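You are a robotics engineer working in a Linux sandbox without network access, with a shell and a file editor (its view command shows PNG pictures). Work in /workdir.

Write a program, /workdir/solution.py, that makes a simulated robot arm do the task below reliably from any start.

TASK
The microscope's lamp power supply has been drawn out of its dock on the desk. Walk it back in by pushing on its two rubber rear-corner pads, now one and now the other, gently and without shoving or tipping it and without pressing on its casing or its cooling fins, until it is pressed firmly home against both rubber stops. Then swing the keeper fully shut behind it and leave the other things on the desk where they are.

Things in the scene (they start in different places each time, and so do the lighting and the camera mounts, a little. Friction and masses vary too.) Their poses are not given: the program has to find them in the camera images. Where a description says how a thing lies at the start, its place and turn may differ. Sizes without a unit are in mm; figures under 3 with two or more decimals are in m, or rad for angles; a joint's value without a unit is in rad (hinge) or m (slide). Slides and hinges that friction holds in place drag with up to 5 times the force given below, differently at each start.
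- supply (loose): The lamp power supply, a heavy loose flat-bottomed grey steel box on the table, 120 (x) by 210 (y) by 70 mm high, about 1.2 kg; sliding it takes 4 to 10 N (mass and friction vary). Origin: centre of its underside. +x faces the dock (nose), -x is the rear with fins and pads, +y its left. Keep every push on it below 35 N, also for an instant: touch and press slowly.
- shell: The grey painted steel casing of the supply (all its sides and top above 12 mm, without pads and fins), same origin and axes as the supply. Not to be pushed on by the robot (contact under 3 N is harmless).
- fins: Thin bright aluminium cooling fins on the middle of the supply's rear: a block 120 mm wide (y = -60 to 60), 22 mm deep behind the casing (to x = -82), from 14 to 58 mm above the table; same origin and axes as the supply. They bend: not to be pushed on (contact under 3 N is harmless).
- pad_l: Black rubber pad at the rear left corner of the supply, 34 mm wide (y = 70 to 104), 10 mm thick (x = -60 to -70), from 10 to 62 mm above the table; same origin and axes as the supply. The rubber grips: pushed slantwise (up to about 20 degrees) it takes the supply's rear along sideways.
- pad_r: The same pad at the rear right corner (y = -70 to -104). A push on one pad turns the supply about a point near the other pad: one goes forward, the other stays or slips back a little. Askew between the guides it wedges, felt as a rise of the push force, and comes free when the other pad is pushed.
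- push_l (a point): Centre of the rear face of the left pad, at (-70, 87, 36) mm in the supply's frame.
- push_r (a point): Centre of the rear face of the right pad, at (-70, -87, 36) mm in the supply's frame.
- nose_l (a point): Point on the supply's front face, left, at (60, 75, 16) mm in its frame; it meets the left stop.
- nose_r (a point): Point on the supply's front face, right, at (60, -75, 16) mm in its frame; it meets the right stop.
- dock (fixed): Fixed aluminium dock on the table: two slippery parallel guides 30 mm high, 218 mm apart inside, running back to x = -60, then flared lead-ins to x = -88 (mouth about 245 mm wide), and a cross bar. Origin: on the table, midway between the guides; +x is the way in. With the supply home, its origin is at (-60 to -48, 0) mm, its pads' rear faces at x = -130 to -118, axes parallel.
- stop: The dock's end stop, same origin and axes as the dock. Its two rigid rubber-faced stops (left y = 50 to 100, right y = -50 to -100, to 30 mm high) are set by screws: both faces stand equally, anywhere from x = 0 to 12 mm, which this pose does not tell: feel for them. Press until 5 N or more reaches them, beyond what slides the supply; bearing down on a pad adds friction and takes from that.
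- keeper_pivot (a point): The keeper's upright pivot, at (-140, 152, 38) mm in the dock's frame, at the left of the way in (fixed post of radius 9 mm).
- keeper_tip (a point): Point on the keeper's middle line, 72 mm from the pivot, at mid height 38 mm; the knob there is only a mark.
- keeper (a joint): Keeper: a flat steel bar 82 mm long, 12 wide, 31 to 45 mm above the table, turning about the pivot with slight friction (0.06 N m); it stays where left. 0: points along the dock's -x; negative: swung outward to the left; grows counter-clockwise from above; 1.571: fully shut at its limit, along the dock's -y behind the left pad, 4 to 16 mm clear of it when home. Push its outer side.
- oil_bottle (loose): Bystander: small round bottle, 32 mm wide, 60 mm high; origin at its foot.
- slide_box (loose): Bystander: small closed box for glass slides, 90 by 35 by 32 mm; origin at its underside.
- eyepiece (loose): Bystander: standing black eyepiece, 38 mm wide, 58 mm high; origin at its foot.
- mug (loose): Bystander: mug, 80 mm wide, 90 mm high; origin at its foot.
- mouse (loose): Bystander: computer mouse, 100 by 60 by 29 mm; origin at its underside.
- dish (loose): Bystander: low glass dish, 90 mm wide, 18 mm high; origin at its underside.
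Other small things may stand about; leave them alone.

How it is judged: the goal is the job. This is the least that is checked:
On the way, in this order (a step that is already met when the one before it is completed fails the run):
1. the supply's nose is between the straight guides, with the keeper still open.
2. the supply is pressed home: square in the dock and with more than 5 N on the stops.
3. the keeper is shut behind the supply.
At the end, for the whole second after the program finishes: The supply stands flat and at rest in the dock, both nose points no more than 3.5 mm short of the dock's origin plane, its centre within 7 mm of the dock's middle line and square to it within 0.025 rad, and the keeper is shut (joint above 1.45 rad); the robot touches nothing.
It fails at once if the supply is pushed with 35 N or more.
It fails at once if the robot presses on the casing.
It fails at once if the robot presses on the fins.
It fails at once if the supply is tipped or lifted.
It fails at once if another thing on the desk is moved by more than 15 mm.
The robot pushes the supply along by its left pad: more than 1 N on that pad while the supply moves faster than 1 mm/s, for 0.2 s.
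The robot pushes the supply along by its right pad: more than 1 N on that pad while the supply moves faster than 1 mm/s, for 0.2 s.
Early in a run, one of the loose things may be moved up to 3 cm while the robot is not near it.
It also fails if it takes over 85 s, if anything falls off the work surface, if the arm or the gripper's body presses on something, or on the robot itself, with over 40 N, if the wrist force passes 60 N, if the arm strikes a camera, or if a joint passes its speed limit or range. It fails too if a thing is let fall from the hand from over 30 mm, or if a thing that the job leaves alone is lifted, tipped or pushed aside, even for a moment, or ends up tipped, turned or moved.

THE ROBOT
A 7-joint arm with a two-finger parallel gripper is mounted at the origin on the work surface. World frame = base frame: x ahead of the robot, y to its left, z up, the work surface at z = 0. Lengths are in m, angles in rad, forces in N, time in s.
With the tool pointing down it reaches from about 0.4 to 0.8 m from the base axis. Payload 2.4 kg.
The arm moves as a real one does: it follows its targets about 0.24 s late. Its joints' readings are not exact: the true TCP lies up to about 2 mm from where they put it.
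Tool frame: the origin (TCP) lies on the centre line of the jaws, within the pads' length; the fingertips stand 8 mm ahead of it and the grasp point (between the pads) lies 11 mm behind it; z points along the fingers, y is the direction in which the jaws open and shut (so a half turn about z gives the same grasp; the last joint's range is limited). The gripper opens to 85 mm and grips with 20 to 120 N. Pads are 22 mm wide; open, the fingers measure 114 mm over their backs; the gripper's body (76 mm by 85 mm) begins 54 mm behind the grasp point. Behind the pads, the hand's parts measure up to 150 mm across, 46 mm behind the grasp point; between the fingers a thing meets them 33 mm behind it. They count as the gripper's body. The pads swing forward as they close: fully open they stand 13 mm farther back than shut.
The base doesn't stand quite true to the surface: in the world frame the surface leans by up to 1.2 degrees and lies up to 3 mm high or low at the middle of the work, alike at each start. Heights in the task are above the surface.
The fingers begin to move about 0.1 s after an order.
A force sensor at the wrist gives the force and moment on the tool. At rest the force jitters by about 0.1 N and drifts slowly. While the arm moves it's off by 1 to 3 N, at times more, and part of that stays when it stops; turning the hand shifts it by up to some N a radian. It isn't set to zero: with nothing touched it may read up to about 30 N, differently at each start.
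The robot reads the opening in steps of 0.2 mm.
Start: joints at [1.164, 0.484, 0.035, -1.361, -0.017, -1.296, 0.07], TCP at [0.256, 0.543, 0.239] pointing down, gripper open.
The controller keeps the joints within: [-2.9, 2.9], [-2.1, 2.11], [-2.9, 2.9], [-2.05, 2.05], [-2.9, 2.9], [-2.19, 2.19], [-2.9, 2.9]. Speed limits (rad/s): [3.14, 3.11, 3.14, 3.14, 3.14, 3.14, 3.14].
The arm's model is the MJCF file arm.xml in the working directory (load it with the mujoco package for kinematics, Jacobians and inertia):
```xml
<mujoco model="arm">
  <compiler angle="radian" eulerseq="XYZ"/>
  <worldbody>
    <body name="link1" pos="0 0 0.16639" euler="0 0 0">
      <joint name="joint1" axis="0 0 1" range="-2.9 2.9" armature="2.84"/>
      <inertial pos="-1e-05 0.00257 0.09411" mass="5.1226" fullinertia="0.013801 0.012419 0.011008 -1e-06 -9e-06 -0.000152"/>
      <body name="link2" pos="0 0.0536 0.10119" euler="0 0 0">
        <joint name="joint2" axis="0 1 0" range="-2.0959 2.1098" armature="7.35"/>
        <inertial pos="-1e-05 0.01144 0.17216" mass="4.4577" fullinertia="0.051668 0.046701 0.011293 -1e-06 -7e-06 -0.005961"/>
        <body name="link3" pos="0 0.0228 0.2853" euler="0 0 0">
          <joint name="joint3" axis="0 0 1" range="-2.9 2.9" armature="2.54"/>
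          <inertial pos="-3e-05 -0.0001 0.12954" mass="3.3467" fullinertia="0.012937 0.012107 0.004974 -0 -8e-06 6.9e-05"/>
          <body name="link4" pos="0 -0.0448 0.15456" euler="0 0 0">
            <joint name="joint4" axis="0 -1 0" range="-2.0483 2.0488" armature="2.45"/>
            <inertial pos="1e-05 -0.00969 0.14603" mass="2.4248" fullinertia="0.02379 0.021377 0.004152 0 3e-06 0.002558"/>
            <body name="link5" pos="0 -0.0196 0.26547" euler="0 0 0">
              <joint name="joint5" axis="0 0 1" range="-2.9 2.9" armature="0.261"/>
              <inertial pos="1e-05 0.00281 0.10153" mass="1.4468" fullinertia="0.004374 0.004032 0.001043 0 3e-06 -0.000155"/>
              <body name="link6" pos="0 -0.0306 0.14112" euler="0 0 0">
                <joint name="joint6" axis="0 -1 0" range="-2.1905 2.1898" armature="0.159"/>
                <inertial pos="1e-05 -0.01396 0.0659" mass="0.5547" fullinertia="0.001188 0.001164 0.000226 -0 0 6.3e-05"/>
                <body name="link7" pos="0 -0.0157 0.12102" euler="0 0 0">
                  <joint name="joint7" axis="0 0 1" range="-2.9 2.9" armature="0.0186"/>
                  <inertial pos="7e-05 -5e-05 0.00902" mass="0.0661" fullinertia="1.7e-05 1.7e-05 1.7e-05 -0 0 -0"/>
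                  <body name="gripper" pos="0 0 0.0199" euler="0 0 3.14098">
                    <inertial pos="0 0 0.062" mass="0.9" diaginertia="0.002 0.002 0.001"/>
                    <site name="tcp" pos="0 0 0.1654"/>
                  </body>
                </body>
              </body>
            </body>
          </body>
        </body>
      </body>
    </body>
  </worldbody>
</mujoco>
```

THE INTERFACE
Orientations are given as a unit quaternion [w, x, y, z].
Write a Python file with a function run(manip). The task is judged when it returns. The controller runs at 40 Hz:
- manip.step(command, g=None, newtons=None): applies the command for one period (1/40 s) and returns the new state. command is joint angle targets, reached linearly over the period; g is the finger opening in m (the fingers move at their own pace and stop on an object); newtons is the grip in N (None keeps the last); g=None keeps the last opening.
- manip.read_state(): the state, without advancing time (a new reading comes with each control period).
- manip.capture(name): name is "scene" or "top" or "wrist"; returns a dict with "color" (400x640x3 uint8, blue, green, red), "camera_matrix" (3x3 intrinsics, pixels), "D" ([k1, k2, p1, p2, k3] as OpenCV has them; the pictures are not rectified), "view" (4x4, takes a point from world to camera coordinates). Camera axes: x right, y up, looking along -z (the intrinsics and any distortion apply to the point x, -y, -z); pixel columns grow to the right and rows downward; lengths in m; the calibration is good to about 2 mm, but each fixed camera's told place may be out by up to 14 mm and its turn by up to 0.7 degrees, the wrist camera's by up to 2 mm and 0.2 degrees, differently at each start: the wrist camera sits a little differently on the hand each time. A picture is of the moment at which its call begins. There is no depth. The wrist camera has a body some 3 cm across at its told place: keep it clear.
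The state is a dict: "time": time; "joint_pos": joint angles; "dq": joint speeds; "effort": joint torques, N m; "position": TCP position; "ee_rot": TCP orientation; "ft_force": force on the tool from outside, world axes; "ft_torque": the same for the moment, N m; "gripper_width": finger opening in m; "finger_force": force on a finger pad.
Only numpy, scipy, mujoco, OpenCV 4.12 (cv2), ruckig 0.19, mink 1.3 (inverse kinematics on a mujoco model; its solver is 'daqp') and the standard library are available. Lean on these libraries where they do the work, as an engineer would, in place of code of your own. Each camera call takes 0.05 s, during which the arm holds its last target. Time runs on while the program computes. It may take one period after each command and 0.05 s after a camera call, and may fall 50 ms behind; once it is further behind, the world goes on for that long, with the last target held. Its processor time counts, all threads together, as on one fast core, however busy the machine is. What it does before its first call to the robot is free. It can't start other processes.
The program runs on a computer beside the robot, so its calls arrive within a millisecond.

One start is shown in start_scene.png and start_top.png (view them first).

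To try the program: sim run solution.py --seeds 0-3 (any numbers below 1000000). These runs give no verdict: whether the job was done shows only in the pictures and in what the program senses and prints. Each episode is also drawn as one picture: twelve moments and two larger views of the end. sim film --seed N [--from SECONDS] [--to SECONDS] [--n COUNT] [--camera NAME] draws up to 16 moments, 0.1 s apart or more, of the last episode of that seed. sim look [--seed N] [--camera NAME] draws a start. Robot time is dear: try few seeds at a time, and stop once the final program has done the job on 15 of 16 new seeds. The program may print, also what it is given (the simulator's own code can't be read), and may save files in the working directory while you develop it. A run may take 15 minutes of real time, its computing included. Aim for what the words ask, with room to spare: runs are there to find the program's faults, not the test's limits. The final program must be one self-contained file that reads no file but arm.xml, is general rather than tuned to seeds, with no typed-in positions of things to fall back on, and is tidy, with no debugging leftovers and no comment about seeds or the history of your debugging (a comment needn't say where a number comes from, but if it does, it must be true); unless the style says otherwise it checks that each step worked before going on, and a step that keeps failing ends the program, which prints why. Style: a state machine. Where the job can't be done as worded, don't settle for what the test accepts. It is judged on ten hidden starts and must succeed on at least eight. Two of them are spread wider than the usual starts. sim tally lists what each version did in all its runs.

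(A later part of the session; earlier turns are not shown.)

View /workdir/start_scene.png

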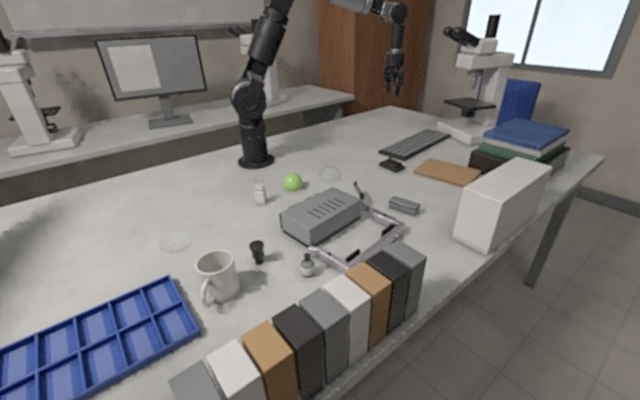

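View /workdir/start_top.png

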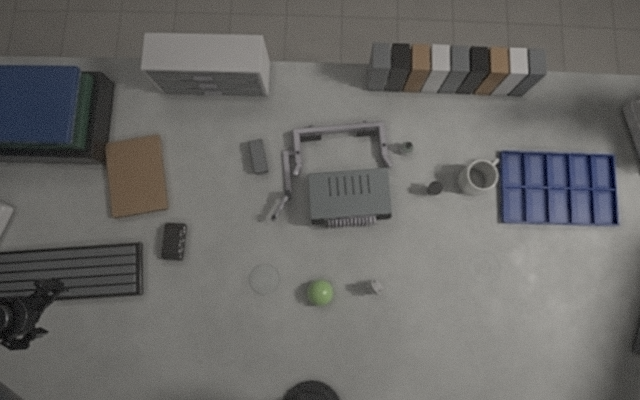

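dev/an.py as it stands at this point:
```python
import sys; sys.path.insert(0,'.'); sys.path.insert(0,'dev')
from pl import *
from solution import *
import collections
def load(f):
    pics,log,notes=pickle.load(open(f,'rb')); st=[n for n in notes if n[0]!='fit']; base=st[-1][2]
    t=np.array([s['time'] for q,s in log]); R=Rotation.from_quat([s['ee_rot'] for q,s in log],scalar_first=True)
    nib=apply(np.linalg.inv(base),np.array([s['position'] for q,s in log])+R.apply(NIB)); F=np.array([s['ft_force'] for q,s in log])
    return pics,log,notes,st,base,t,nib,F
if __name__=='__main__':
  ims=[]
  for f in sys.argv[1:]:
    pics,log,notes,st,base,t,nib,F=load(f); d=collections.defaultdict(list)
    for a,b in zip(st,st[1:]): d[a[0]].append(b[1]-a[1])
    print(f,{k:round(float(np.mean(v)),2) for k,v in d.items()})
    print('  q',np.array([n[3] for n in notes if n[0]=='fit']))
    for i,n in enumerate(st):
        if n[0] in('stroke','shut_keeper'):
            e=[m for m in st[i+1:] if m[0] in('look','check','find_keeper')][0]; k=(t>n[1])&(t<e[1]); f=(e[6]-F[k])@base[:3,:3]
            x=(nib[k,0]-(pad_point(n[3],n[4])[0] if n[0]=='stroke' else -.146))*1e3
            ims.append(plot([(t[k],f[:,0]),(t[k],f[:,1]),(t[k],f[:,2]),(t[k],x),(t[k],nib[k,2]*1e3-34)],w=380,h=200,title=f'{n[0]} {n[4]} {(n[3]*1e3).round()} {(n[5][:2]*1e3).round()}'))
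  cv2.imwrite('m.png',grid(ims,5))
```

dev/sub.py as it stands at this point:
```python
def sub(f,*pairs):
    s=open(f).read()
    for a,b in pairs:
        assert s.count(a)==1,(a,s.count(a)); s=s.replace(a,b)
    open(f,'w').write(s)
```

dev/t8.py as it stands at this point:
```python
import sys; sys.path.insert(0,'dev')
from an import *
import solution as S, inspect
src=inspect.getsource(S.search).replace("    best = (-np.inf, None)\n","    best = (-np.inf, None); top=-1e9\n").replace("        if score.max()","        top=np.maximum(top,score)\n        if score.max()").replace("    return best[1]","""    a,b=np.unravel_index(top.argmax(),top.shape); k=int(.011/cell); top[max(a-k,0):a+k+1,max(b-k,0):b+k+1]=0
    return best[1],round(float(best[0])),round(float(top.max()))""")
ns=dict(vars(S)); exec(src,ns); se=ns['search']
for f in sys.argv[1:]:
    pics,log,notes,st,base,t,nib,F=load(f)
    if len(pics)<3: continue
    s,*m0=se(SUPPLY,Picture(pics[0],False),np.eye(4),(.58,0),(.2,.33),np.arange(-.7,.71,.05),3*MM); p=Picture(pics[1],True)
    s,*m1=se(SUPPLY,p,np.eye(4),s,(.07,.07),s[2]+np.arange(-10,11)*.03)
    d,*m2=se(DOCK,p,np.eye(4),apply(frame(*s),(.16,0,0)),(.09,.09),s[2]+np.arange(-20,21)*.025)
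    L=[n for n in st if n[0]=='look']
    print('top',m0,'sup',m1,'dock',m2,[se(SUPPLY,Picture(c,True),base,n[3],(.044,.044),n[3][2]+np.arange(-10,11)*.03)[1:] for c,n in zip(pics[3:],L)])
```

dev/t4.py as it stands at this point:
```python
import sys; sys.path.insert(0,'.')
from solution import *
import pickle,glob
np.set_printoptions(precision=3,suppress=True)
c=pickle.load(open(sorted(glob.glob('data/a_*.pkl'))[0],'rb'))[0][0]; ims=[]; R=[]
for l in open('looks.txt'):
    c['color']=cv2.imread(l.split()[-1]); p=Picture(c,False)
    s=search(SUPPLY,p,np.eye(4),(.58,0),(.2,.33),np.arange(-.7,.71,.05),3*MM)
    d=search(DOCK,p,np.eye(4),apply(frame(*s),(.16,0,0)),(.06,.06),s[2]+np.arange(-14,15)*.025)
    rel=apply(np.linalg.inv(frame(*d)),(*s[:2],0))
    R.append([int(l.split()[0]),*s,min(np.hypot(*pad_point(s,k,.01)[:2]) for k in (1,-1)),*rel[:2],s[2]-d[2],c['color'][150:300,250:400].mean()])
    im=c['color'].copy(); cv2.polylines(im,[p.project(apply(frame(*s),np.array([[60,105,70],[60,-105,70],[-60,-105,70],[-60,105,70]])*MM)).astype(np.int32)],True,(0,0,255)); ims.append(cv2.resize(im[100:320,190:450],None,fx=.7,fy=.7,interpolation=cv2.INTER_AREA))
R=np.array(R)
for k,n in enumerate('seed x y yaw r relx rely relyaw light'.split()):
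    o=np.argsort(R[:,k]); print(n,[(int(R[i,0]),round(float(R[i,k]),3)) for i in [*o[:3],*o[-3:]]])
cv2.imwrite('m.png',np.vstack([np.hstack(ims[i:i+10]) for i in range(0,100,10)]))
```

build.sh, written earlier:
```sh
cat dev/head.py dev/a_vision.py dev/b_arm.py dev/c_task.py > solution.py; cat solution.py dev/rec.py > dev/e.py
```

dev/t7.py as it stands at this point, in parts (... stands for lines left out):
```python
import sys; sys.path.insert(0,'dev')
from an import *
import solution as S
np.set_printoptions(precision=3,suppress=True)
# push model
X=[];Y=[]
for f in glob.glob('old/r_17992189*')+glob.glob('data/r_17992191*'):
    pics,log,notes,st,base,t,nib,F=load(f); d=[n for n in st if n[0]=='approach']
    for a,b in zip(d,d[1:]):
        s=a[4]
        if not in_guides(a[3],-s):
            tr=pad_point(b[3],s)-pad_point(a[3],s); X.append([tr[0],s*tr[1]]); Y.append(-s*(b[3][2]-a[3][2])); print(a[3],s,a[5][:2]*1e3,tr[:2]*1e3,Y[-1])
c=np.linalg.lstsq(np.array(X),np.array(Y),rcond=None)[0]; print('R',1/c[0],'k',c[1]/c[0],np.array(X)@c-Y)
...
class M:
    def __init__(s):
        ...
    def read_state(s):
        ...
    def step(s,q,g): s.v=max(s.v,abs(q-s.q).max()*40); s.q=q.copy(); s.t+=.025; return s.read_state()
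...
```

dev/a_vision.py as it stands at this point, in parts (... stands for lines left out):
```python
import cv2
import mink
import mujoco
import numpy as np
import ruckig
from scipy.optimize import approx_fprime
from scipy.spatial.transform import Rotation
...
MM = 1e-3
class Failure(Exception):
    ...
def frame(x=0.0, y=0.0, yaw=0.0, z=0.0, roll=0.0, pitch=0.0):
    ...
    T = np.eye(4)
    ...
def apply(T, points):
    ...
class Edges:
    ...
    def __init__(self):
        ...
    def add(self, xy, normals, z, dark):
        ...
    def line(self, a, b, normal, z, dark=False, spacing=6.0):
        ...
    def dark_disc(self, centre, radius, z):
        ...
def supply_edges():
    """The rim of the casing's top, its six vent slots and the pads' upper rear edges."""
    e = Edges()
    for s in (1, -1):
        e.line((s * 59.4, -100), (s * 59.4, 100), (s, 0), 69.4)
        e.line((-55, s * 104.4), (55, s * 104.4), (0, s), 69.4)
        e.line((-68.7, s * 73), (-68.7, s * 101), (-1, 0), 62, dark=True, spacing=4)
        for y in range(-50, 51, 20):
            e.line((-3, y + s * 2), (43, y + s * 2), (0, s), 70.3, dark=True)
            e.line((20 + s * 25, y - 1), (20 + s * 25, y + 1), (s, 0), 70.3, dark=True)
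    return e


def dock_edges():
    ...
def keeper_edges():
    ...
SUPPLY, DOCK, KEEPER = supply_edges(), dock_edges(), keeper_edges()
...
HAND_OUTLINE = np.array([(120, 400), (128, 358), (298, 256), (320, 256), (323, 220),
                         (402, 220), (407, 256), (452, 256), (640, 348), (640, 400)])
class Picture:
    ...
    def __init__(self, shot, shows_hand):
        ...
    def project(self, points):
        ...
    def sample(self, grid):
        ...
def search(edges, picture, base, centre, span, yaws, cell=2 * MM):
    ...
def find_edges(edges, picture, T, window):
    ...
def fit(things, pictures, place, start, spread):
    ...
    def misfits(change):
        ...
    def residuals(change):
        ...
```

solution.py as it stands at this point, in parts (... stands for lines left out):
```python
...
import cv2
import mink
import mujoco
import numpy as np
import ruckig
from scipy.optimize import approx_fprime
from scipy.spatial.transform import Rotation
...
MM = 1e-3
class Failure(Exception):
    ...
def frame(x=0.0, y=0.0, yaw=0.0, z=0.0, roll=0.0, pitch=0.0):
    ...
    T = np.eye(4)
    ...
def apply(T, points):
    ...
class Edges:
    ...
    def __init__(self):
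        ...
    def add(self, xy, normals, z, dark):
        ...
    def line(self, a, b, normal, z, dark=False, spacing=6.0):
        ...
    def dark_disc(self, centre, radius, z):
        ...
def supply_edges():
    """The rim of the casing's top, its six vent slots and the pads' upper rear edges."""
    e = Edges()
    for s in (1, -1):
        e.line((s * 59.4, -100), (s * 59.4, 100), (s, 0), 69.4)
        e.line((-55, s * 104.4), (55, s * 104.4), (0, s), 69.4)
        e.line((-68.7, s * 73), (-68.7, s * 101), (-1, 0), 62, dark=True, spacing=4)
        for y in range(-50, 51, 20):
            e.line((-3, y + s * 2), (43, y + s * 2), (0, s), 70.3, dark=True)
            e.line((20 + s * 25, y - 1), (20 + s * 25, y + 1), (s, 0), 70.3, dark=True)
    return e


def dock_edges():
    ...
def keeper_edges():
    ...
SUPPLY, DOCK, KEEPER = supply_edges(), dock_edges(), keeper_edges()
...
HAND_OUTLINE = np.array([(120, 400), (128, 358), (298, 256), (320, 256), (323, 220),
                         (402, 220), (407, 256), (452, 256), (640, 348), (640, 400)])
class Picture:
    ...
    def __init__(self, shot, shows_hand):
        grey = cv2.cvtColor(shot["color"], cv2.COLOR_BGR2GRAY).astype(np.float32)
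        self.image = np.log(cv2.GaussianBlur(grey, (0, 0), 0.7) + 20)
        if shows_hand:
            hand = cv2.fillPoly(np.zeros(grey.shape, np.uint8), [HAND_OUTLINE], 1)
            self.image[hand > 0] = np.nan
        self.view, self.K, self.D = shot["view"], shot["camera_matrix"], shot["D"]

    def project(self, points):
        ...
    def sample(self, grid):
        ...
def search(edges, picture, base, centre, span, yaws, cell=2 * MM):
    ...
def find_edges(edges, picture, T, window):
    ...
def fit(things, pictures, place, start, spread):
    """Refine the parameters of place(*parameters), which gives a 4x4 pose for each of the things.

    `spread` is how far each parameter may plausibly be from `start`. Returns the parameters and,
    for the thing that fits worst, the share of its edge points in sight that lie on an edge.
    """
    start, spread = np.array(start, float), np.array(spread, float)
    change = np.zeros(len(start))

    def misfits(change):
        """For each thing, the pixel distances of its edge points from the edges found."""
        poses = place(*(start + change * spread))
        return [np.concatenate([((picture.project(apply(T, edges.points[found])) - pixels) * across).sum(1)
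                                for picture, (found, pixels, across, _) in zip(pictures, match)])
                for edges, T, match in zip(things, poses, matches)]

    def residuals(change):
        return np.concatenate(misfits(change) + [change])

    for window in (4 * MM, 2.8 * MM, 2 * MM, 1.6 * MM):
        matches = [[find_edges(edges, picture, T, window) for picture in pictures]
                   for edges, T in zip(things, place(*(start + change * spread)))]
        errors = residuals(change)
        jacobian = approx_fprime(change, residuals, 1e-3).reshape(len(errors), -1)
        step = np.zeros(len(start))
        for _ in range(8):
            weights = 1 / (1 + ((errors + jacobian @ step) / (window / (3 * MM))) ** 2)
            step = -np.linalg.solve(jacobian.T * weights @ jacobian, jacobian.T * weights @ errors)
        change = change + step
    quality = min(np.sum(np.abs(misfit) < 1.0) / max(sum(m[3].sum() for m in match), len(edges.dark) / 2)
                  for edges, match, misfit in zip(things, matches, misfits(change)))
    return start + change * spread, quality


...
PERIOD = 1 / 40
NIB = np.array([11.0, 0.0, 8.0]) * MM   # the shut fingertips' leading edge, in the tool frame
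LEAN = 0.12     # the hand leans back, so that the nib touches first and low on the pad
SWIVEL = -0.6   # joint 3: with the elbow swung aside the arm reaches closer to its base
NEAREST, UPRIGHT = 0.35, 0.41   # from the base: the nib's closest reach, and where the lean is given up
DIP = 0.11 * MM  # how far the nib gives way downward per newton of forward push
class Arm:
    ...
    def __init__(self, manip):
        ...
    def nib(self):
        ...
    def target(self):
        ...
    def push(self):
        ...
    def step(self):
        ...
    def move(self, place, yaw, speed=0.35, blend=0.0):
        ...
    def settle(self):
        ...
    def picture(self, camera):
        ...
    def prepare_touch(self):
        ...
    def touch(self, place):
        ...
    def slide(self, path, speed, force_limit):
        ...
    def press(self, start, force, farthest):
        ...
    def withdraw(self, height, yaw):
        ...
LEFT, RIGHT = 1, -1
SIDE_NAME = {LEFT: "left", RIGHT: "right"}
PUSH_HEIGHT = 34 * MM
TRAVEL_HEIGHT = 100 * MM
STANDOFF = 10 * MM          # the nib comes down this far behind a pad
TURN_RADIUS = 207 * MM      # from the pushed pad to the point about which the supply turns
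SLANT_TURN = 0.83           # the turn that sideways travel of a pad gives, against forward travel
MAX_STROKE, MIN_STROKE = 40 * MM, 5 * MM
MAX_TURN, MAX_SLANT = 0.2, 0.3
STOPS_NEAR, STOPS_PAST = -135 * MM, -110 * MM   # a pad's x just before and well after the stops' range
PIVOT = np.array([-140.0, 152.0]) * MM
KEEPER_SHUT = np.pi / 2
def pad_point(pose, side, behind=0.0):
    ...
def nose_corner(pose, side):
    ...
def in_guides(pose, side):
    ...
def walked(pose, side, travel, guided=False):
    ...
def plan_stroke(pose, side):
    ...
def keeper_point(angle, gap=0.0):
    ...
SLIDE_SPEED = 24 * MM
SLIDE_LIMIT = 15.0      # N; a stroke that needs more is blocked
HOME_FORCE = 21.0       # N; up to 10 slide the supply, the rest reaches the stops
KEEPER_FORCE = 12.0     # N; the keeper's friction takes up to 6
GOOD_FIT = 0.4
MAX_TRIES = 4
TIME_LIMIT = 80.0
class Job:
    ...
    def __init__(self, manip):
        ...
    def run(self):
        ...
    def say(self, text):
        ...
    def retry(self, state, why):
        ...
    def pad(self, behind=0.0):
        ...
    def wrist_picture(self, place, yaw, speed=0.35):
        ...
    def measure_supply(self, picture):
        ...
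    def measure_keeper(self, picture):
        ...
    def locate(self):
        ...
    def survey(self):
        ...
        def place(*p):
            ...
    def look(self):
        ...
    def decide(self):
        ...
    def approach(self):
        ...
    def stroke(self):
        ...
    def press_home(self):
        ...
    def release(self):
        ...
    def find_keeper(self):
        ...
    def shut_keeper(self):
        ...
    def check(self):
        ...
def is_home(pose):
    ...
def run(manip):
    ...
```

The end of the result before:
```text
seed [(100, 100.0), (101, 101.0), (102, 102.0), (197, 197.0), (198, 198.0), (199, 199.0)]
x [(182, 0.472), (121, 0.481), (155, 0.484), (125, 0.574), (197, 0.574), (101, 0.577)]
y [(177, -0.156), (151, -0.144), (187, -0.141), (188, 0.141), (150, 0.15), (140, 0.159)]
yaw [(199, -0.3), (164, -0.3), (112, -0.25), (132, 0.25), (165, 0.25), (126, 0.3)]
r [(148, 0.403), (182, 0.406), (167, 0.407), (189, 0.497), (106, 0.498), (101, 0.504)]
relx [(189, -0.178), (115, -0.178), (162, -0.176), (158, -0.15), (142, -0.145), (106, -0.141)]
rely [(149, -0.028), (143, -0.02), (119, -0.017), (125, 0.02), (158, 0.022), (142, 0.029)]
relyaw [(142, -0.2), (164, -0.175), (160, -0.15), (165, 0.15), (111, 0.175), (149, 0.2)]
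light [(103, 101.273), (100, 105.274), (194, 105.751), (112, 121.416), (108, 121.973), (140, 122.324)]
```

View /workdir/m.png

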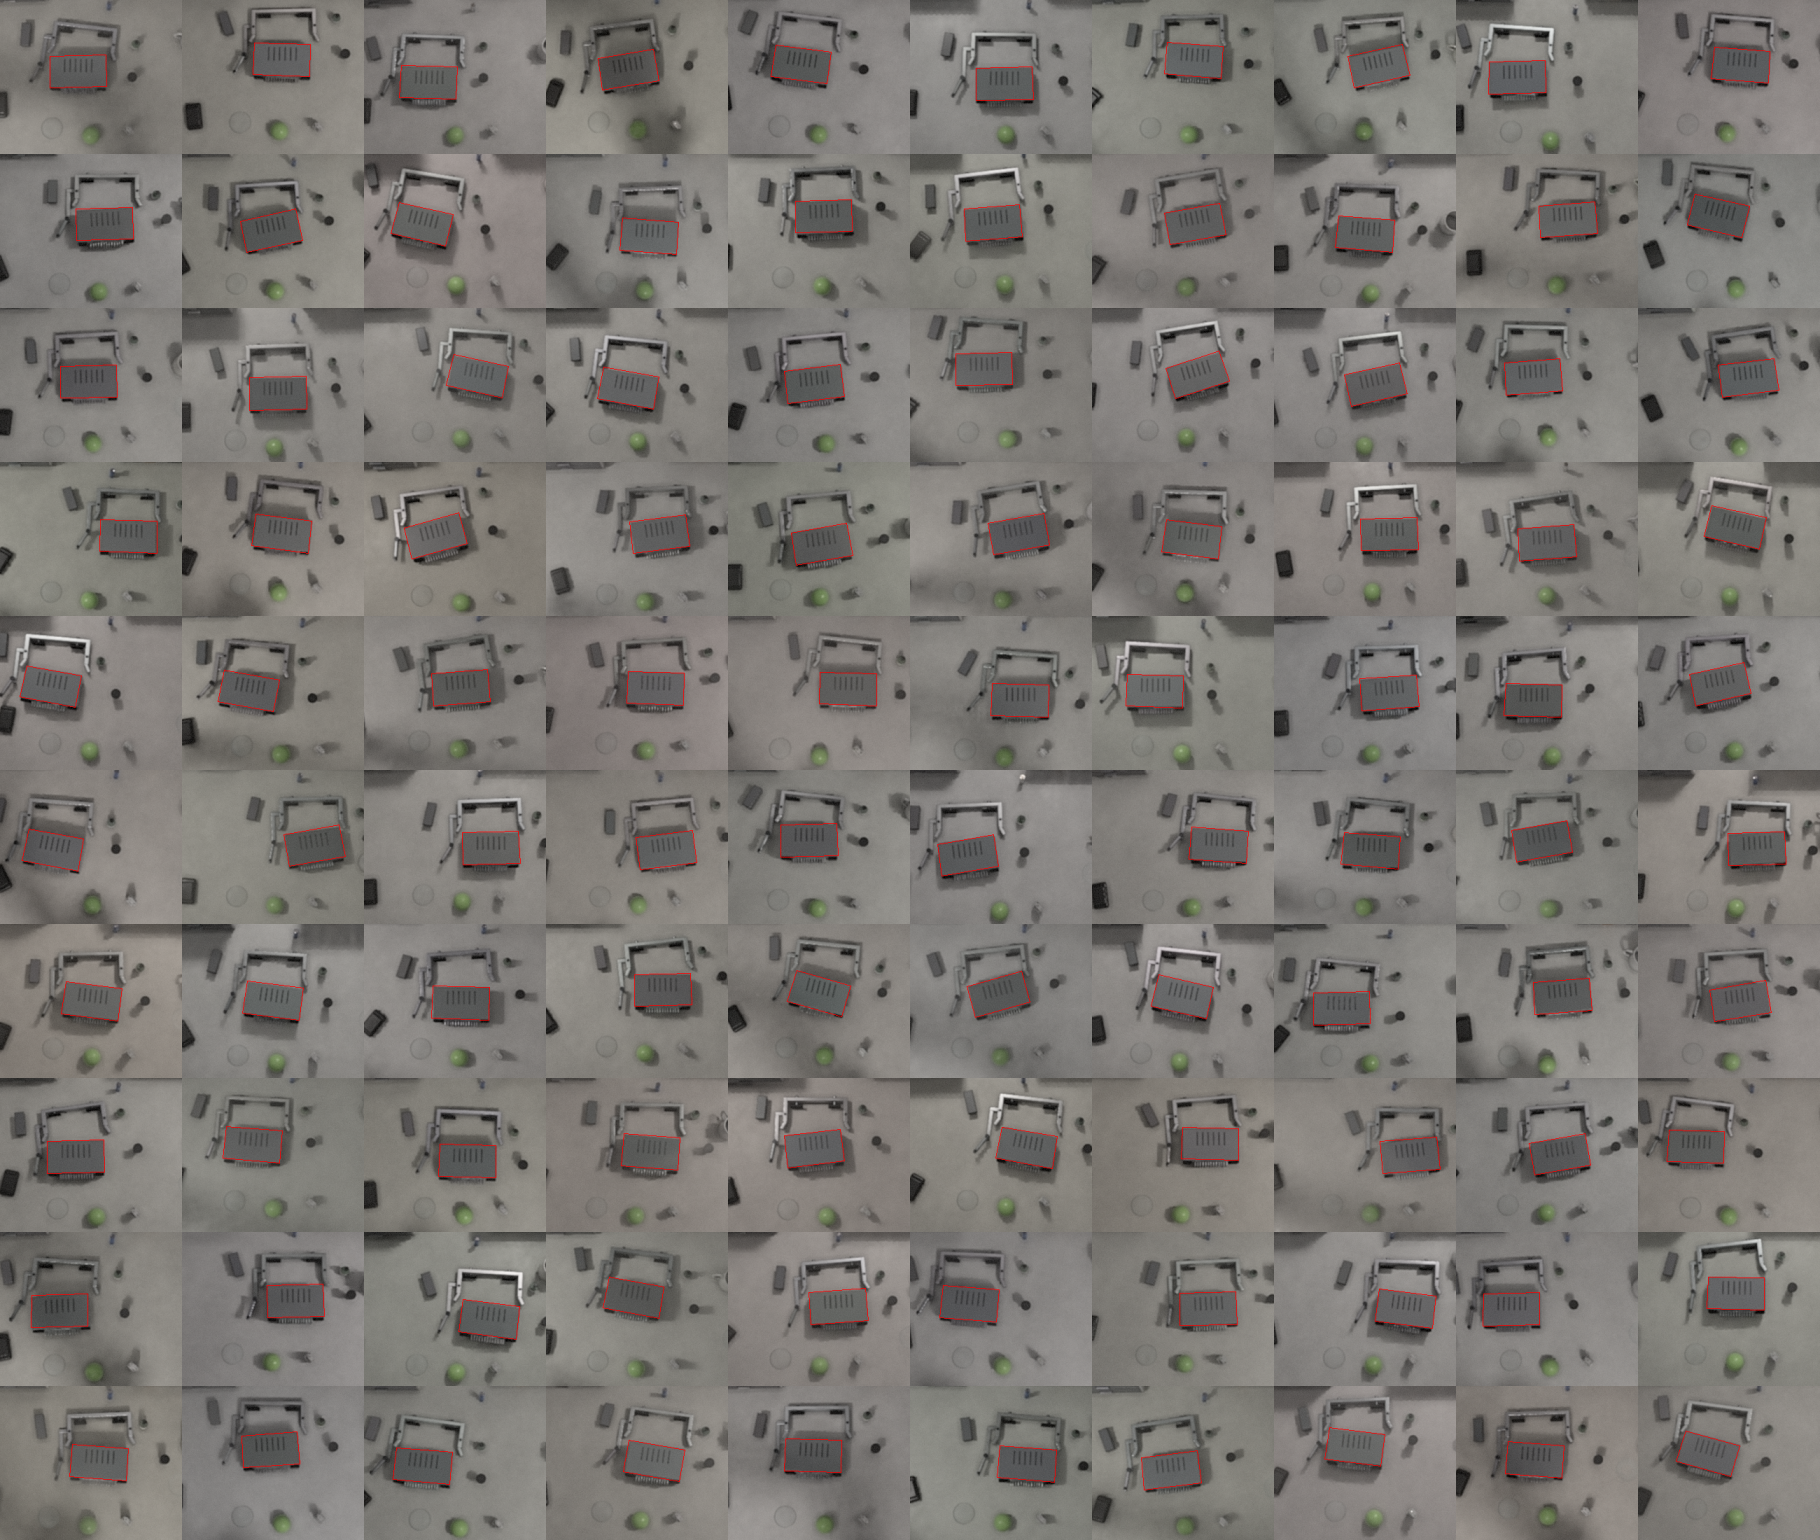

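```bash
cd /workdir; mv data/r_* old/; sim run dev/e.py --seeds 182,140,164,103; python dev/an.py data/r_*
```

View /workdir/m.png

```text
seed 182: ran (45.83 s, 0.38 s of it while the program computed)
  peaks (forces smoothed over 0.04 s; joint_speed as a share of its limit): {'wrist_N': 20.61, 'joint_speed': 0.29}
  printed:
      3.8 s  dock at [ 0.652 -0.145 -0.069], fit 0.72
      4.9 s  supply at x -156.6 mm, y -4.1 mm, yaw -0.068
     10.3 s  supply at x -135.2 mm, y 8.7 mm, yaw 0.133
     15.2 s  supply at x -117.8 mm, y -2.8 mm, yaw 0.041
     16.5 s  supply at x -118.2 mm, y -2.4 mm, yaw 0.042
     21.9 s  supply at x -84.5 mm, y -2.1 mm, yaw -0.026
     26.9 s  pressed the right pad with 20.1 N
     28.9 s  supply at x -55.3 mm, y 3.9 mm, yaw 0.024
     32.7 s  pressed the left pad with 20.2 N
     34.7 s  supply at x -52.2 mm, y 1.8 mm, yaw 0.002
     34.7 s  the supply is home
     36.0 s  keeper at -0.38 rad
     44.4 s  done: supply at x -53.3 mm, y 1.4 mm, yaw 0.001; keeper at 1.58 rad
    saved data/r_1799220237_23078.pkl
seed 140: ran (48.13 s, 0.36 s of it while the program computed)
  peaks (forces smoothed over 0.04 s; joint_speed as a share of its limit): {'wrist_N': 20.64, 'joint_speed': 0.3}
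  printed:
      3.4 s  dock at [ 0.701  0.112 -0.09 ], fit 0.69
      4.6 s  supply at x -160.6 mm, y 0.8 mm, yaw -0.078
     10.1 s  supply at x -141.2 mm, y 9.1 mm, yaw 0.137
     15.2 s  supply at x -121.6 mm, y -2.1 mm, yaw -0.022
     19.5 s  supply at x -117.3 mm, y 0.3 mm, yaw 0.006
     24.9 s  supply at x -81.6 mm, y -2.1 mm, yaw -0.038
     29.5 s  pressed the right pad with 20.0 N
     31.5 s  supply at x -60.8 mm, y 1.8 mm, yaw 0.031
     35.1 s  pressed the left pad with 20.1 N
     37.1 s  supply at x -57.0 mm, y 0.2 mm, yaw 0.001
     37.1 s  the supply is home
     38.4 s  keeper at -0.49 rad
     46.8 s  done: supply at x -56.7 mm, y 0.3 mm, yaw -0.010; keeper at 1.56 rad
    saved data/r_1799220231_23079.pkl
seed 164: ran (48.56 s, 0.23 s of it while the program computed)
  peaks (forces smoothed over 0.04 s; joint_speed as a share of its limit): {'wrist_N': 20.51, 'joint_speed': 0.3}
  printed:
      3.5 s  dock at [ 0.702 -0.023 -0.109], fit 0.67
      4.6 s  supply at x -168.7 mm, y 9.6 mm, yaw -0.130
      9.9 s  supply at x -154.6 mm, y 12.7 mm, yaw 0.055
     15.3 s  supply at x -130.1 mm, y -6.2 mm, yaw -0.103
     20.0 s  supply at x -117.4 mm, y 1.0 mm, yaw 0.007
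     25.4 s  supply at x -81.7 mm, y -2.0 mm, yaw -0.031
     29.7 s  pressed the right pad with 20.0 N
     31.8 s  supply at x -62.5 mm, y 2.8 mm, yaw 0.027
     35.3 s  pressed the left pad with 20.1 N
     37.3 s  supply at x -59.6 mm, y 1.3 mm, yaw -0.000
     37.3 s  the supply is home
     38.7 s  keeper at -0.40 rad
     47.2 s  done: supply at x -59.9 mm, y 1.3 mm, yaw -0.000; keeper at 1.58 rad
    saved data/r_1799220238_23081.pkl
seed 103: ran (44.08 s, 0.18 s of it while the program computed)
  peaks (forces smoothed over 0.04 s; joint_speed as a share of its limit): {'wrist_N': 20.45, 'joint_speed': 0.3}
  printed:
      3.3 s  dock at [0.674 0.041 0.111], fit 0.68
      4.4 s  supply at x -153.9 mm, y -8.0 mm, yaw 0.046
      9.3 s  supply at x -136.7 mm, y 9.5 mm, yaw 0.149
     14.2 s  supply at x -117.9 mm, y -3.3 mm, yaw 0.048
     15.5 s  supply at x -118.2 mm, y -3.0 mm, yaw 0.049
     20.9 s  supply at x -85.0 mm, y -2.1 mm, yaw -0.027
     25.5 s  pressed the right pad with 20.2 N
     27.5 s  supply at x -63.0 mm, y 2.8 mm, yaw 0.034
     31.1 s  pressed the left pad with 20.4 N
     33.1 s  supply at x -59.0 mm, y 0.5 mm, yaw 0.000
     33.1 s  the supply is home
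     34.5 s  keeper at -0.32 rad
     42.7 s  done: supply at x -59.8 mm, y 0.5 mm, yaw -0.001; keeper at 1.58 rad
    saved data/r_1799220226_23082.pkl
seed 103 drawn, picture: /workdir/pics/film_17_103.png
seed 140 drawn, picture: /workdir/pics/film_17_140.png
seed 164 drawn, picture: /workdir/pics/film_17_164.png
seed 182 drawn, picture: /workdir/pics/film_17_182.png
4 run
data/r_1799220226_23082.pkl {'locate': 0.0, 'survey': 3.33, 'look': 1.21, 'decide': 0.0, 'approach': 1.12, 'stroke': 1.61, 'release': 0.7, 'press_home': 2.07, 'find_keeper': 1.4, 'shut_keeper': 7.35}
  q [0.68 0.76 0.89 0.74 0.87 0.8  0.88 0.73 0.66 0.71 0.78]
data/r_1799220231_23079.pkl {'locate': 0.0, 'survey': 3.43, 'look': 1.27, 'decide': 0.0, 'approach': 1.13, 'stroke': 1.59, 'release': 0.69, 'press_home': 2.13, 'find_keeper': 1.38, 'shut_keeper': 7.45}
  q [0.69 0.81 0.81 0.84 0.71 0.78 0.71 0.79 0.66 0.57 0.72]
data/r_1799220237_23078.pkl {'locate': 0.0, 'survey': 3.77, 'look': 1.24, 'decide': 0.0, 'approach': 1.12, 'stroke': 1.6, 'release': 0.7, 'press_home': 2.56, 'find_keeper': 1.3, 'shut_keeper': 7.55}
  q [0.72 0.82 0.75 0.79 0.76 0.79 0.71 0.8  0.62 0.61 0.72]
data/r_1799220238_23081.pkl {'locate': 0.0, 'survey': 3.48, 'look': 1.25, 'decide': 0.0, 'approach': 1.14, 'stroke': 1.69, 'release': 0.69, 'press_home': 1.98, 'find_keeper': 1.43, 'shut_keeper': 7.6}
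  q [0.67 0.83 0.91 0.8  0.89 0.85 0.82 0.82 0.62 0.75 0.74]
```

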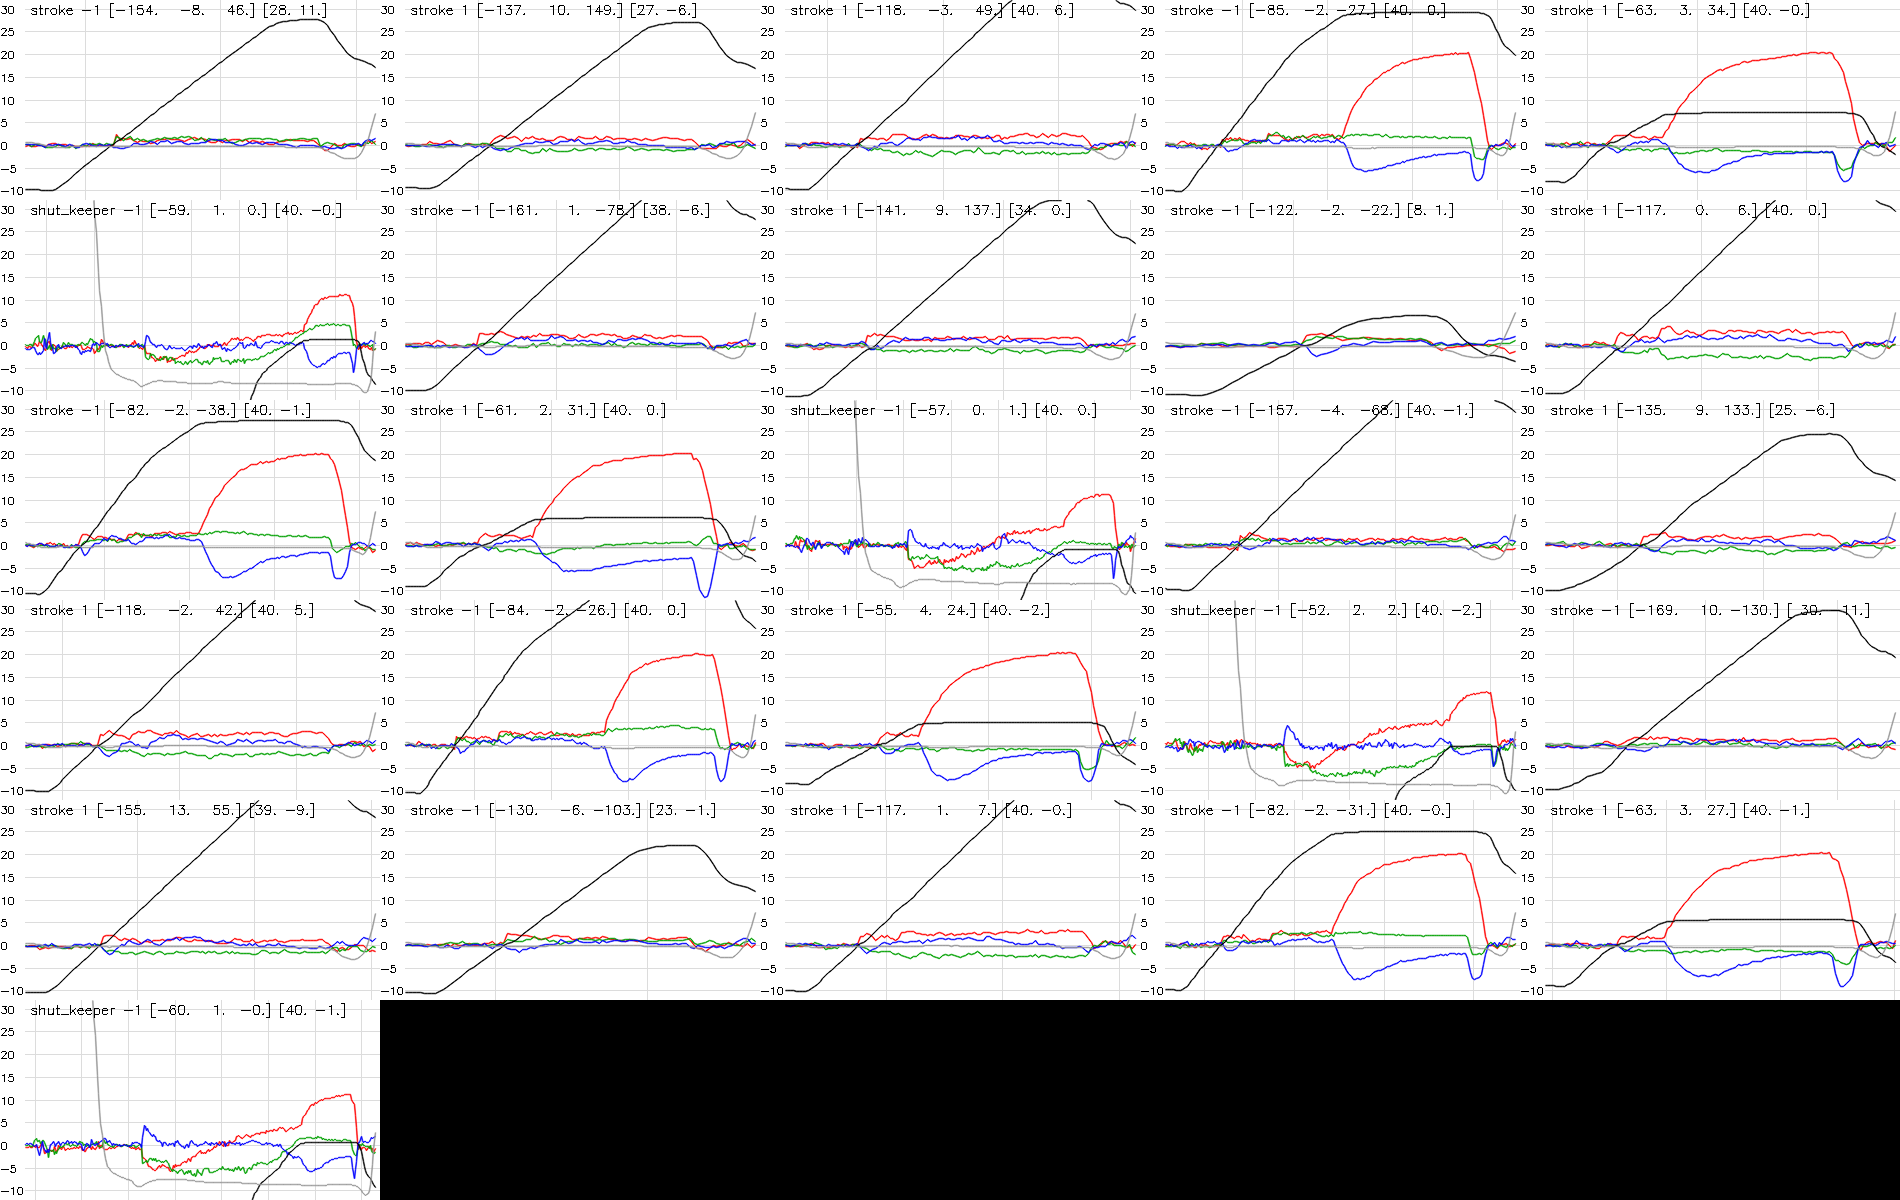

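```bash
cd /workdir; sim film --seed 140 --from 38.5 --to 46 --n 9 --camera wrist; cat > dev/t10.py <<'E'
import sys; sys.path.insert(0,'dev')
from an import *
np.set_printoptions(precision=4)
ims=[]
for f in sys.argv[1:]:
    pics,log,notes,st,base,t,nib,F=load(f); fits=[n for n in notes if n[0]=='fit']
    for c,n in ((pics[-3],fits[-4]),(pics[-1],fits[-1])):
        p=Picture(c,True); im=cv2.resize(c['color'],None,fx=1.5,fy=1.5,interpolation=cv2.INTER_CUBIC); print(n[2],n[3])
        for u in p.project(apply(base@frame(*n[2]),SUPPLY.points)): cv2.circle(im,tuple(np.rint((u*1.5+.25)*8).astype(int)),8,(0,0,255),-1,cv2.LINE_AA,3)
        ims.append(im[:420])
cv2.imwrite('m.png',grid(ims,2))
E
python dev/t10.py data/r_1799220231_23079.pkl old/r_1799219102_13751.pkl
```

View /workdir/m.png

```text
picture: /workdir/pics/part_0_140.png
[-0.057   0.0002  0.0009 -0.0005] 0.7857142857142857
[-0.0567  0.0003 -0.0099 -0.0008] 0.7180851063829787
[-0.0579  0.0017  0.0017 -0.0006] 0.8418367346938775
[-0.0581  0.0018 -0.0104 -0.0001] 0.7218543046357616
```

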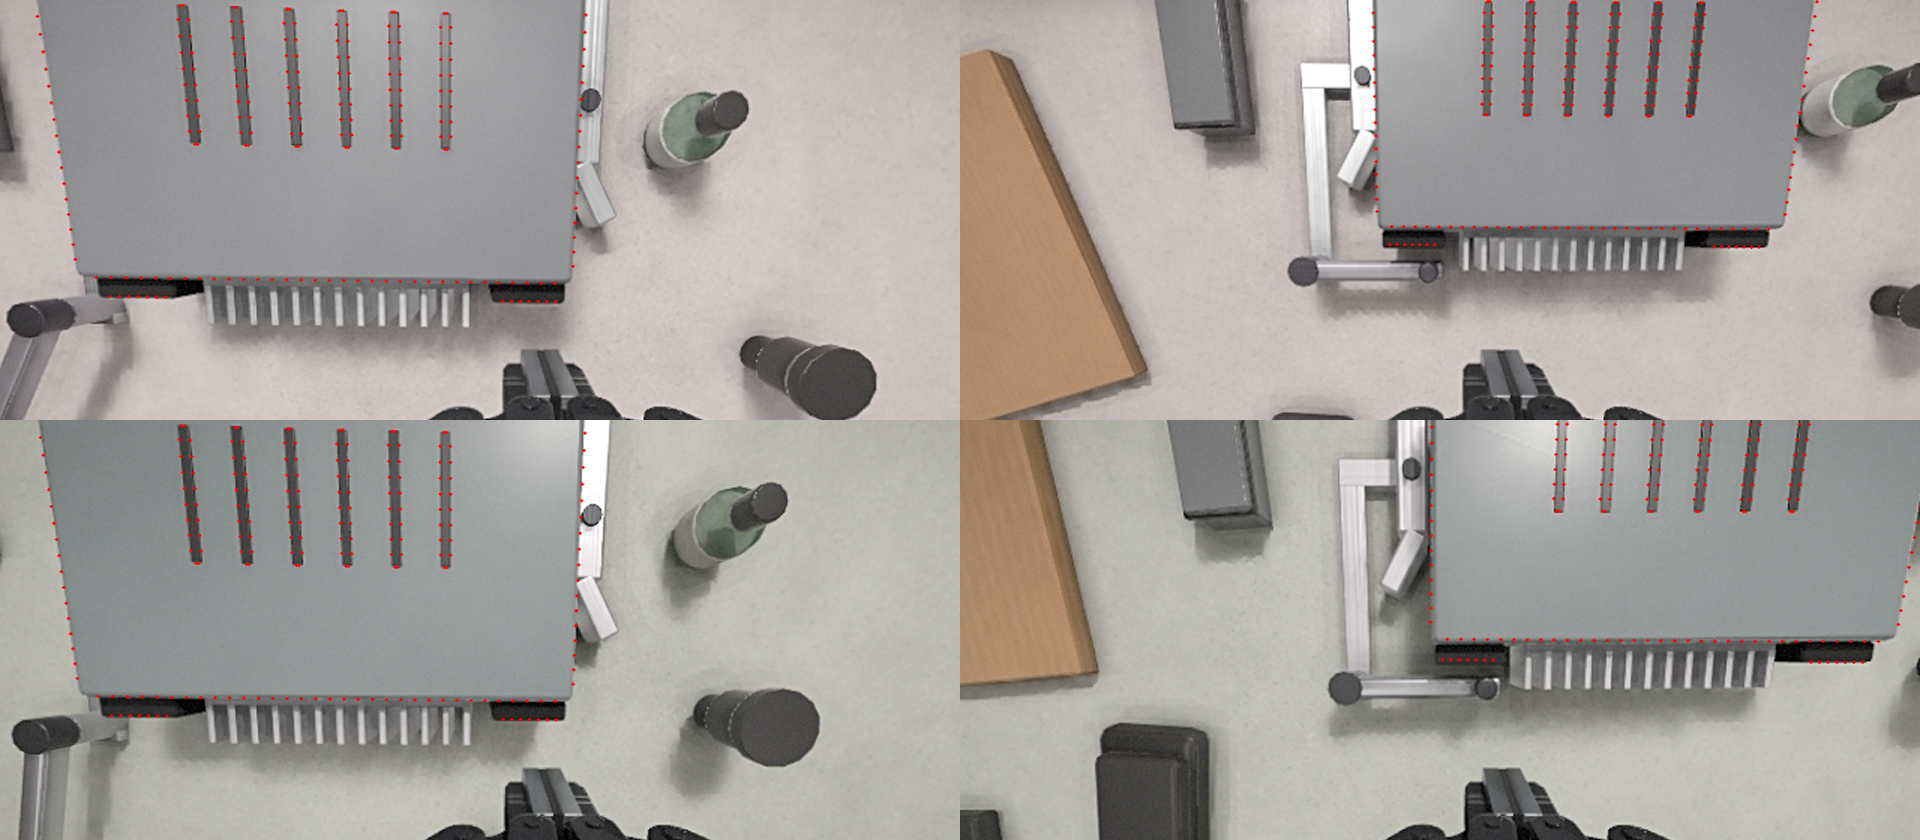

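```bash
cd /workdir; cat > dev/t11.py <<'E'
import sys; sys.path.insert(0,'dev')
from an import *
import solution as S, inspect, time
np.set_printoptions(precision=4)
src=inspect.getsource(S.fit)
V={'now':src,'more':src.replace("(4 * MM, 2.8 * MM, 2 * MM, 1.6 * MM)","(4 * MM, 4 * MM, 2.8 * MM, 2.8 * MM, 2 * MM, 1.6 * MM)"),
'soft':src.replace("(4 * MM, 2.8 * MM, 2 * MM, 1.6 * MM)","(4 * MM, 4 * MM, 2.8 * MM, 2.8 * MM, 2 * MM, 1.6 * MM)").replace("window / (3 * MM)","window / (2 * MM)")}
D=[]
for f in glob.glob('data/r_*')+glob.glob('old/r_17992191*')+glob.glob('old/r_17992189*'):
    pics,log,notes,st,base,t,nib,F=load(f); fits=[n for n in notes if n[0]=='fit' and n[1]==[len(SUPPLY.dark)]]
    D+=[(Picture(c,True),base,n[2]) for c,n in zip(pics[3:-2]+pics[-1:],fits)]
for k,s in V.items():
    ns=dict(vars(S)); exec(s,ns); R=[]; t0=time.time()
    for p,base,r in D:
        o=np.array([np.r_[ns['fit']([SUPPLY],[p],lambda *a:[base@frame(*a)],[r[0]+dx,r[1],r[2]+da,0],[.01,.01,.05,.003])] for dx,da in ((.001,-.025),(0,0),(-.001,.025))]); R.append(np.r_[np.ptp(o[:,:3],axis=0),o[:,4].min()])
    R=np.array(R); print(k,len(R),R.mean(0),R.max(0),R[:,3].min(),(R[:,2]>.004).sum(),(time.time()-t0)/3/len(R))
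E
python dev/t11.py
```

View /workdir/pics/part_0_140.png

```text
now 78 [0.0001 0.0001 0.002  0.7443] [0.0011 0.0009 0.0202 0.883 ] 0.6288659793814433 9 0.01884696014925965
more 78 [0.0001 0.0001 0.0013 0.7462] [0.001  0.0009 0.0191 0.8902] 0.6145833333333334 6 0.027407063378228083
soft 78 [0.0001 0.0001 0.0014 0.7495] [0.0009 0.0008 0.0179 0.8902] 0.6148148148148148 8 0.027984269663818877
```

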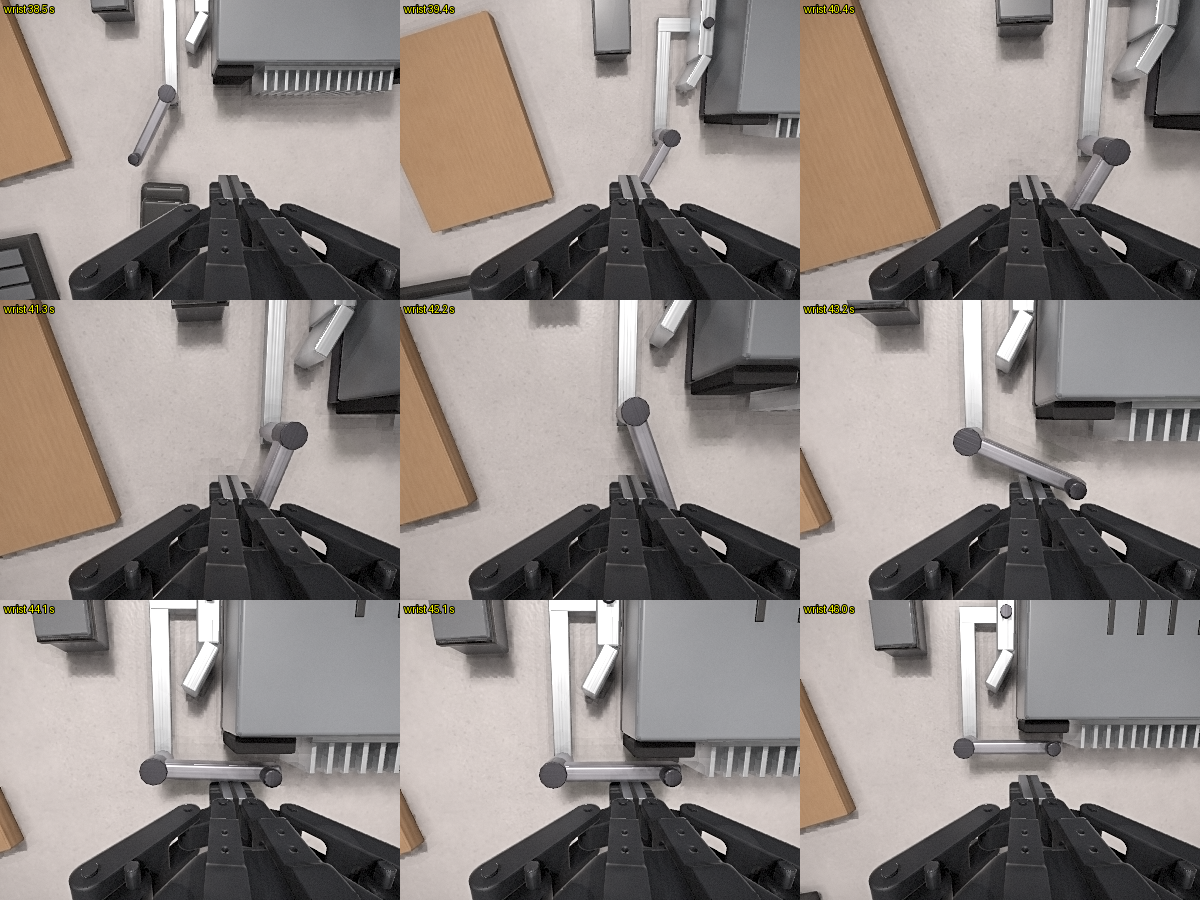

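```bash
cd /workdir; cat > dev/t12.py <<'E'
import sys; sys.path.insert(0,'dev')
from an import *
import time
np.set_printoptions(precision=4)
src=open('solution.py').read().replace("(4 * MM, 2.8 * MM, 2 * MM, 1.6 * MM)","(4 * MM, 4 * MM, 2.8 * MM, 2 * MM, 1.6 * MM)")
pad="        e.line((-68.7, s * 73), (-68.7, s * 101), (-1, 0), 62, dark=True, spacing=4)\n"
V={'base':src,'nopad':src.replace(pad,''),'log80':src.replace("0.7) + 20)","0.7) + 80)").replace("at > 0.02","at > 0.014"),'pad695':src.replace('68.7','69.5'),
'log80+695':src.replace("0.7) + 20)","0.7) + 80)").replace("at > 0.02","at > 0.014").replace('68.7','69.3')}
D=[]
for f in glob.glob('data/r_*')+glob.glob('old/r_17992191*')+glob.glob('old/r_17992189*'):
    pics,log,notes,st,base,t,nib,F=load(f); fits=[n for n in notes if n[0]=='fit' and n[1]==[len(SUPPLY.dark)]]
    D+=[(c,base,n[2],n is fits[-1] or n is fits[-2]) for c,n in zip(pics[3:-2]+pics[-1:],fits)]
for k,s in V.items():
    ns={}; exec(s,ns); R=[]; H=[]
    for c,base,r,home in D:
        p=ns['Picture'](c,True)
        o=np.array([np.r_[ns['fit']([ns['SUPPLY']],[p],lambda *a:[base@frame(*a)],[r[0]+dx,r[1],r[2]+da,0],[.01,.01,.05,.003])] for dx,da in ((.001,-.025),(0,0),(-.001,.025))]); R.append(np.r_[np.ptp(o[:,:3],axis=0),o[:,4].min()])
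        if home: H.append(o[:,2])
    R=np.array(R); print(k,R.mean(0),R.max(0),R[:,3].min(),(R[:,2]>.004).sum(),'home rms',np.sqrt(np.mean(np.square(H))),np.abs(H).max())
E
python dev/t12.py
```

```text
base [0.0001 0.0001 0.0013 0.7427] [0.001  0.0007 0.0141 0.8841] 0.5950413223140496 6 home rms 0.004885878525168408 0.017163930540593113
nopad [0.0001 0.0001 0.0016 0.7397] [0.001  0.0006 0.0112 0.9   ] 0.5950413223140496 6 home rms 0.006870955891875238 0.01766829297069258
log80 [0.0001 0.0001 0.0015 0.7462] [0.001  0.0007 0.0181 0.8947] 0.621301775147929 8 home rms 0.005085566624033782 0.01716574052368751
pad695 [0.     0.0001 0.0009 0.7355] [0.0007 0.0007 0.0143 0.9053] 0.5882352941176471 2 home rms 0.003139610026676145 0.011127217484295283
log80+695 [0.0001 0.0001 0.001  0.7578] [0.001  0.0006 0.0186 0.9053] 0.6198347107438017 4 home rms 0.0036129289561112896 0.015347376296804183
```

```bash
cd /workdir; python - <<'E'
s=open('dev/t12.py').read()
a=s.index("V={"); b=s.index("D=[]")
s=s[:a]+'''src=src.replace('68.7','69.5')
ends=lambda t:t.replace("(s, 0), 70.3, dark=True)","(s, 0), 70.3, dark=True, spacing=0.5)")
rear=lambda t:t.replace("        e.line((s * 59.4, -100), (s * 59.4, 100), (s, 0), 69.4)\\n","        e.line((s * 59.4, -100), (s * 59.4, 100), (s, 0), 69.4, spacing=12)\\n")
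V={'ends':ends(src),'rear':rear(src),'both':ends(rear(src)),'both70':ends(rear(src)).replace('69.5','70'),'both+dense':ends(rear(src)).replace("(0, s), 70.3, dark=True)","(0, s), 70.3, dark=True, spacing=4)")}
'''+s[b:]
open('dev/t12.py','w').write(s)
E
python dev/t12.py
```

```text
ends [0.     0.     0.0005 0.7456] [0.0004 0.0002 0.0059 0.8907] 0.5878378378378378 1 home rms 0.001979198277678642 0.006498765095365185
rear [0.     0.     0.0004 0.7827] [0.0001 0.0003 0.0013 0.8903] 0.6347826086956522 0 home rms 0.0029393664518845126 0.008707469091364804
both [0.     0.     0.0004 0.7935] [0.0003 0.0004 0.0034 0.9102] 0.6592592592592592 0 home rms 0.0017112928358822288 0.004097888833745757
both70 [0.     0.0001 0.0006 0.7747] [0.0001 0.0003 0.0024 0.8725] 0.6588235294117647 0 home rms 0.0020057339480965934 0.005894801805690551
both+dense [0.     0.     0.0003 0.816 ] [0.0002 0.0002 0.0015 0.9112] 0.6796116504854369 0 home rms 0.001691739841702601 0.0035219509672694818
```

```bash
cd /workdir; python - <<'E'
import sys; sys.path.insert(0,'dev')
from sub import sub
sub('dev/a_vision.py',("(4 * MM, 2.8 * MM, 2 * MM, 1.6 * MM)","(4 * MM, 4 * MM, 2.8 * MM, 2 * MM, 1.6 * MM)"),
("e.line((-68.7, s * 73), (-68.7, s * 101)","e.line((-69.5, s * 73), (-69.5, s * 101)"),
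("(s, 0), 70.3, dark=True)","(s, 0), 70.3, dark=True, spacing=0.5)"),("(0, s), 70.3, dark=True)","(0, s), 70.3, dark=True, spacing=4)"),
("(s, 0), 69.4)","(s, 0), 69.4, spacing=12)"),
('''its six vent slots and the pads' upper rear edges."""''','''the pads' upper rear edges and, sharpest and so densest, the six vent slots."""'''))
E
sh dev/build.sh; python dev/t8.py data/r_* old/r_17992189*; python dev/t4.py | head -5
```

```text
top [195, 158] sup [220, 160] dock [147, 92] [(229, 173), (186, 158), (199, 151), (222, 177), (195, 147), (200, 159), (220, 171)]
top [210, 167] sup [234, 174] dock [155, 103] [(204, 149), (172, 147), (191, 145), (203, 162), (201, 156), (196, 151), (206, 151)]
top [203, 156] sup [221, 168] dock [185, 117] [(206, 157), (152, 137), (202, 154), (214, 175), (197, 150), (186, 153), (219, 165)]
top [192, 156] sup [221, 162] dock [145, 81] [(192, 141), (182, 150), (183, 138), (189, 156), (207, 150), (195, 163), (224, 172)]
top [179, 136] sup [225, 180] dock [128, 96] [(183, 150), (184, 163), (178, 144), (193, 159), (132, 106), (177, 141), (182, 147), (207, 166), (197, 159)]
top [201, 167] sup [230, 172] dock [153, 110] [(176, 143), (192, 151), (170, 146), (208, 156), (136, 107), (169, 135), (167, 137), (216, 162), (208, 162)]
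top [212, 162] sup [219, 172] dock [168, 112] [(192, 156), (182, 157), (172, 144), (199, 159), (194, 165), (143, 114), (161, 141), (191, 154), (196, 164), (226, 174)]
seed [(100, 100.0), (101, 101.0), (102, 102.0), (197, 197.0), (198, 198.0), (199, 199.0)]
x [(182, 0.472), (121, 0.481), (155, 0.484), (125, 0.574), (197, 0.574), (101, 0.577)]
y [(177, -0.156), (151, -0.144), (187, -0.141), (188, 0.141), (150, 0.15), (140, 0.159)]
yaw [(199, -0.3), (112, -0.25), (139, -0.25), (165, 0.2), (132, 0.25), (126, 0.3)]
r [(148, 0.403), (182, 0.406), (121, 0.407), (189, 0.497), (106, 0.498), (101, 0.504)]
```

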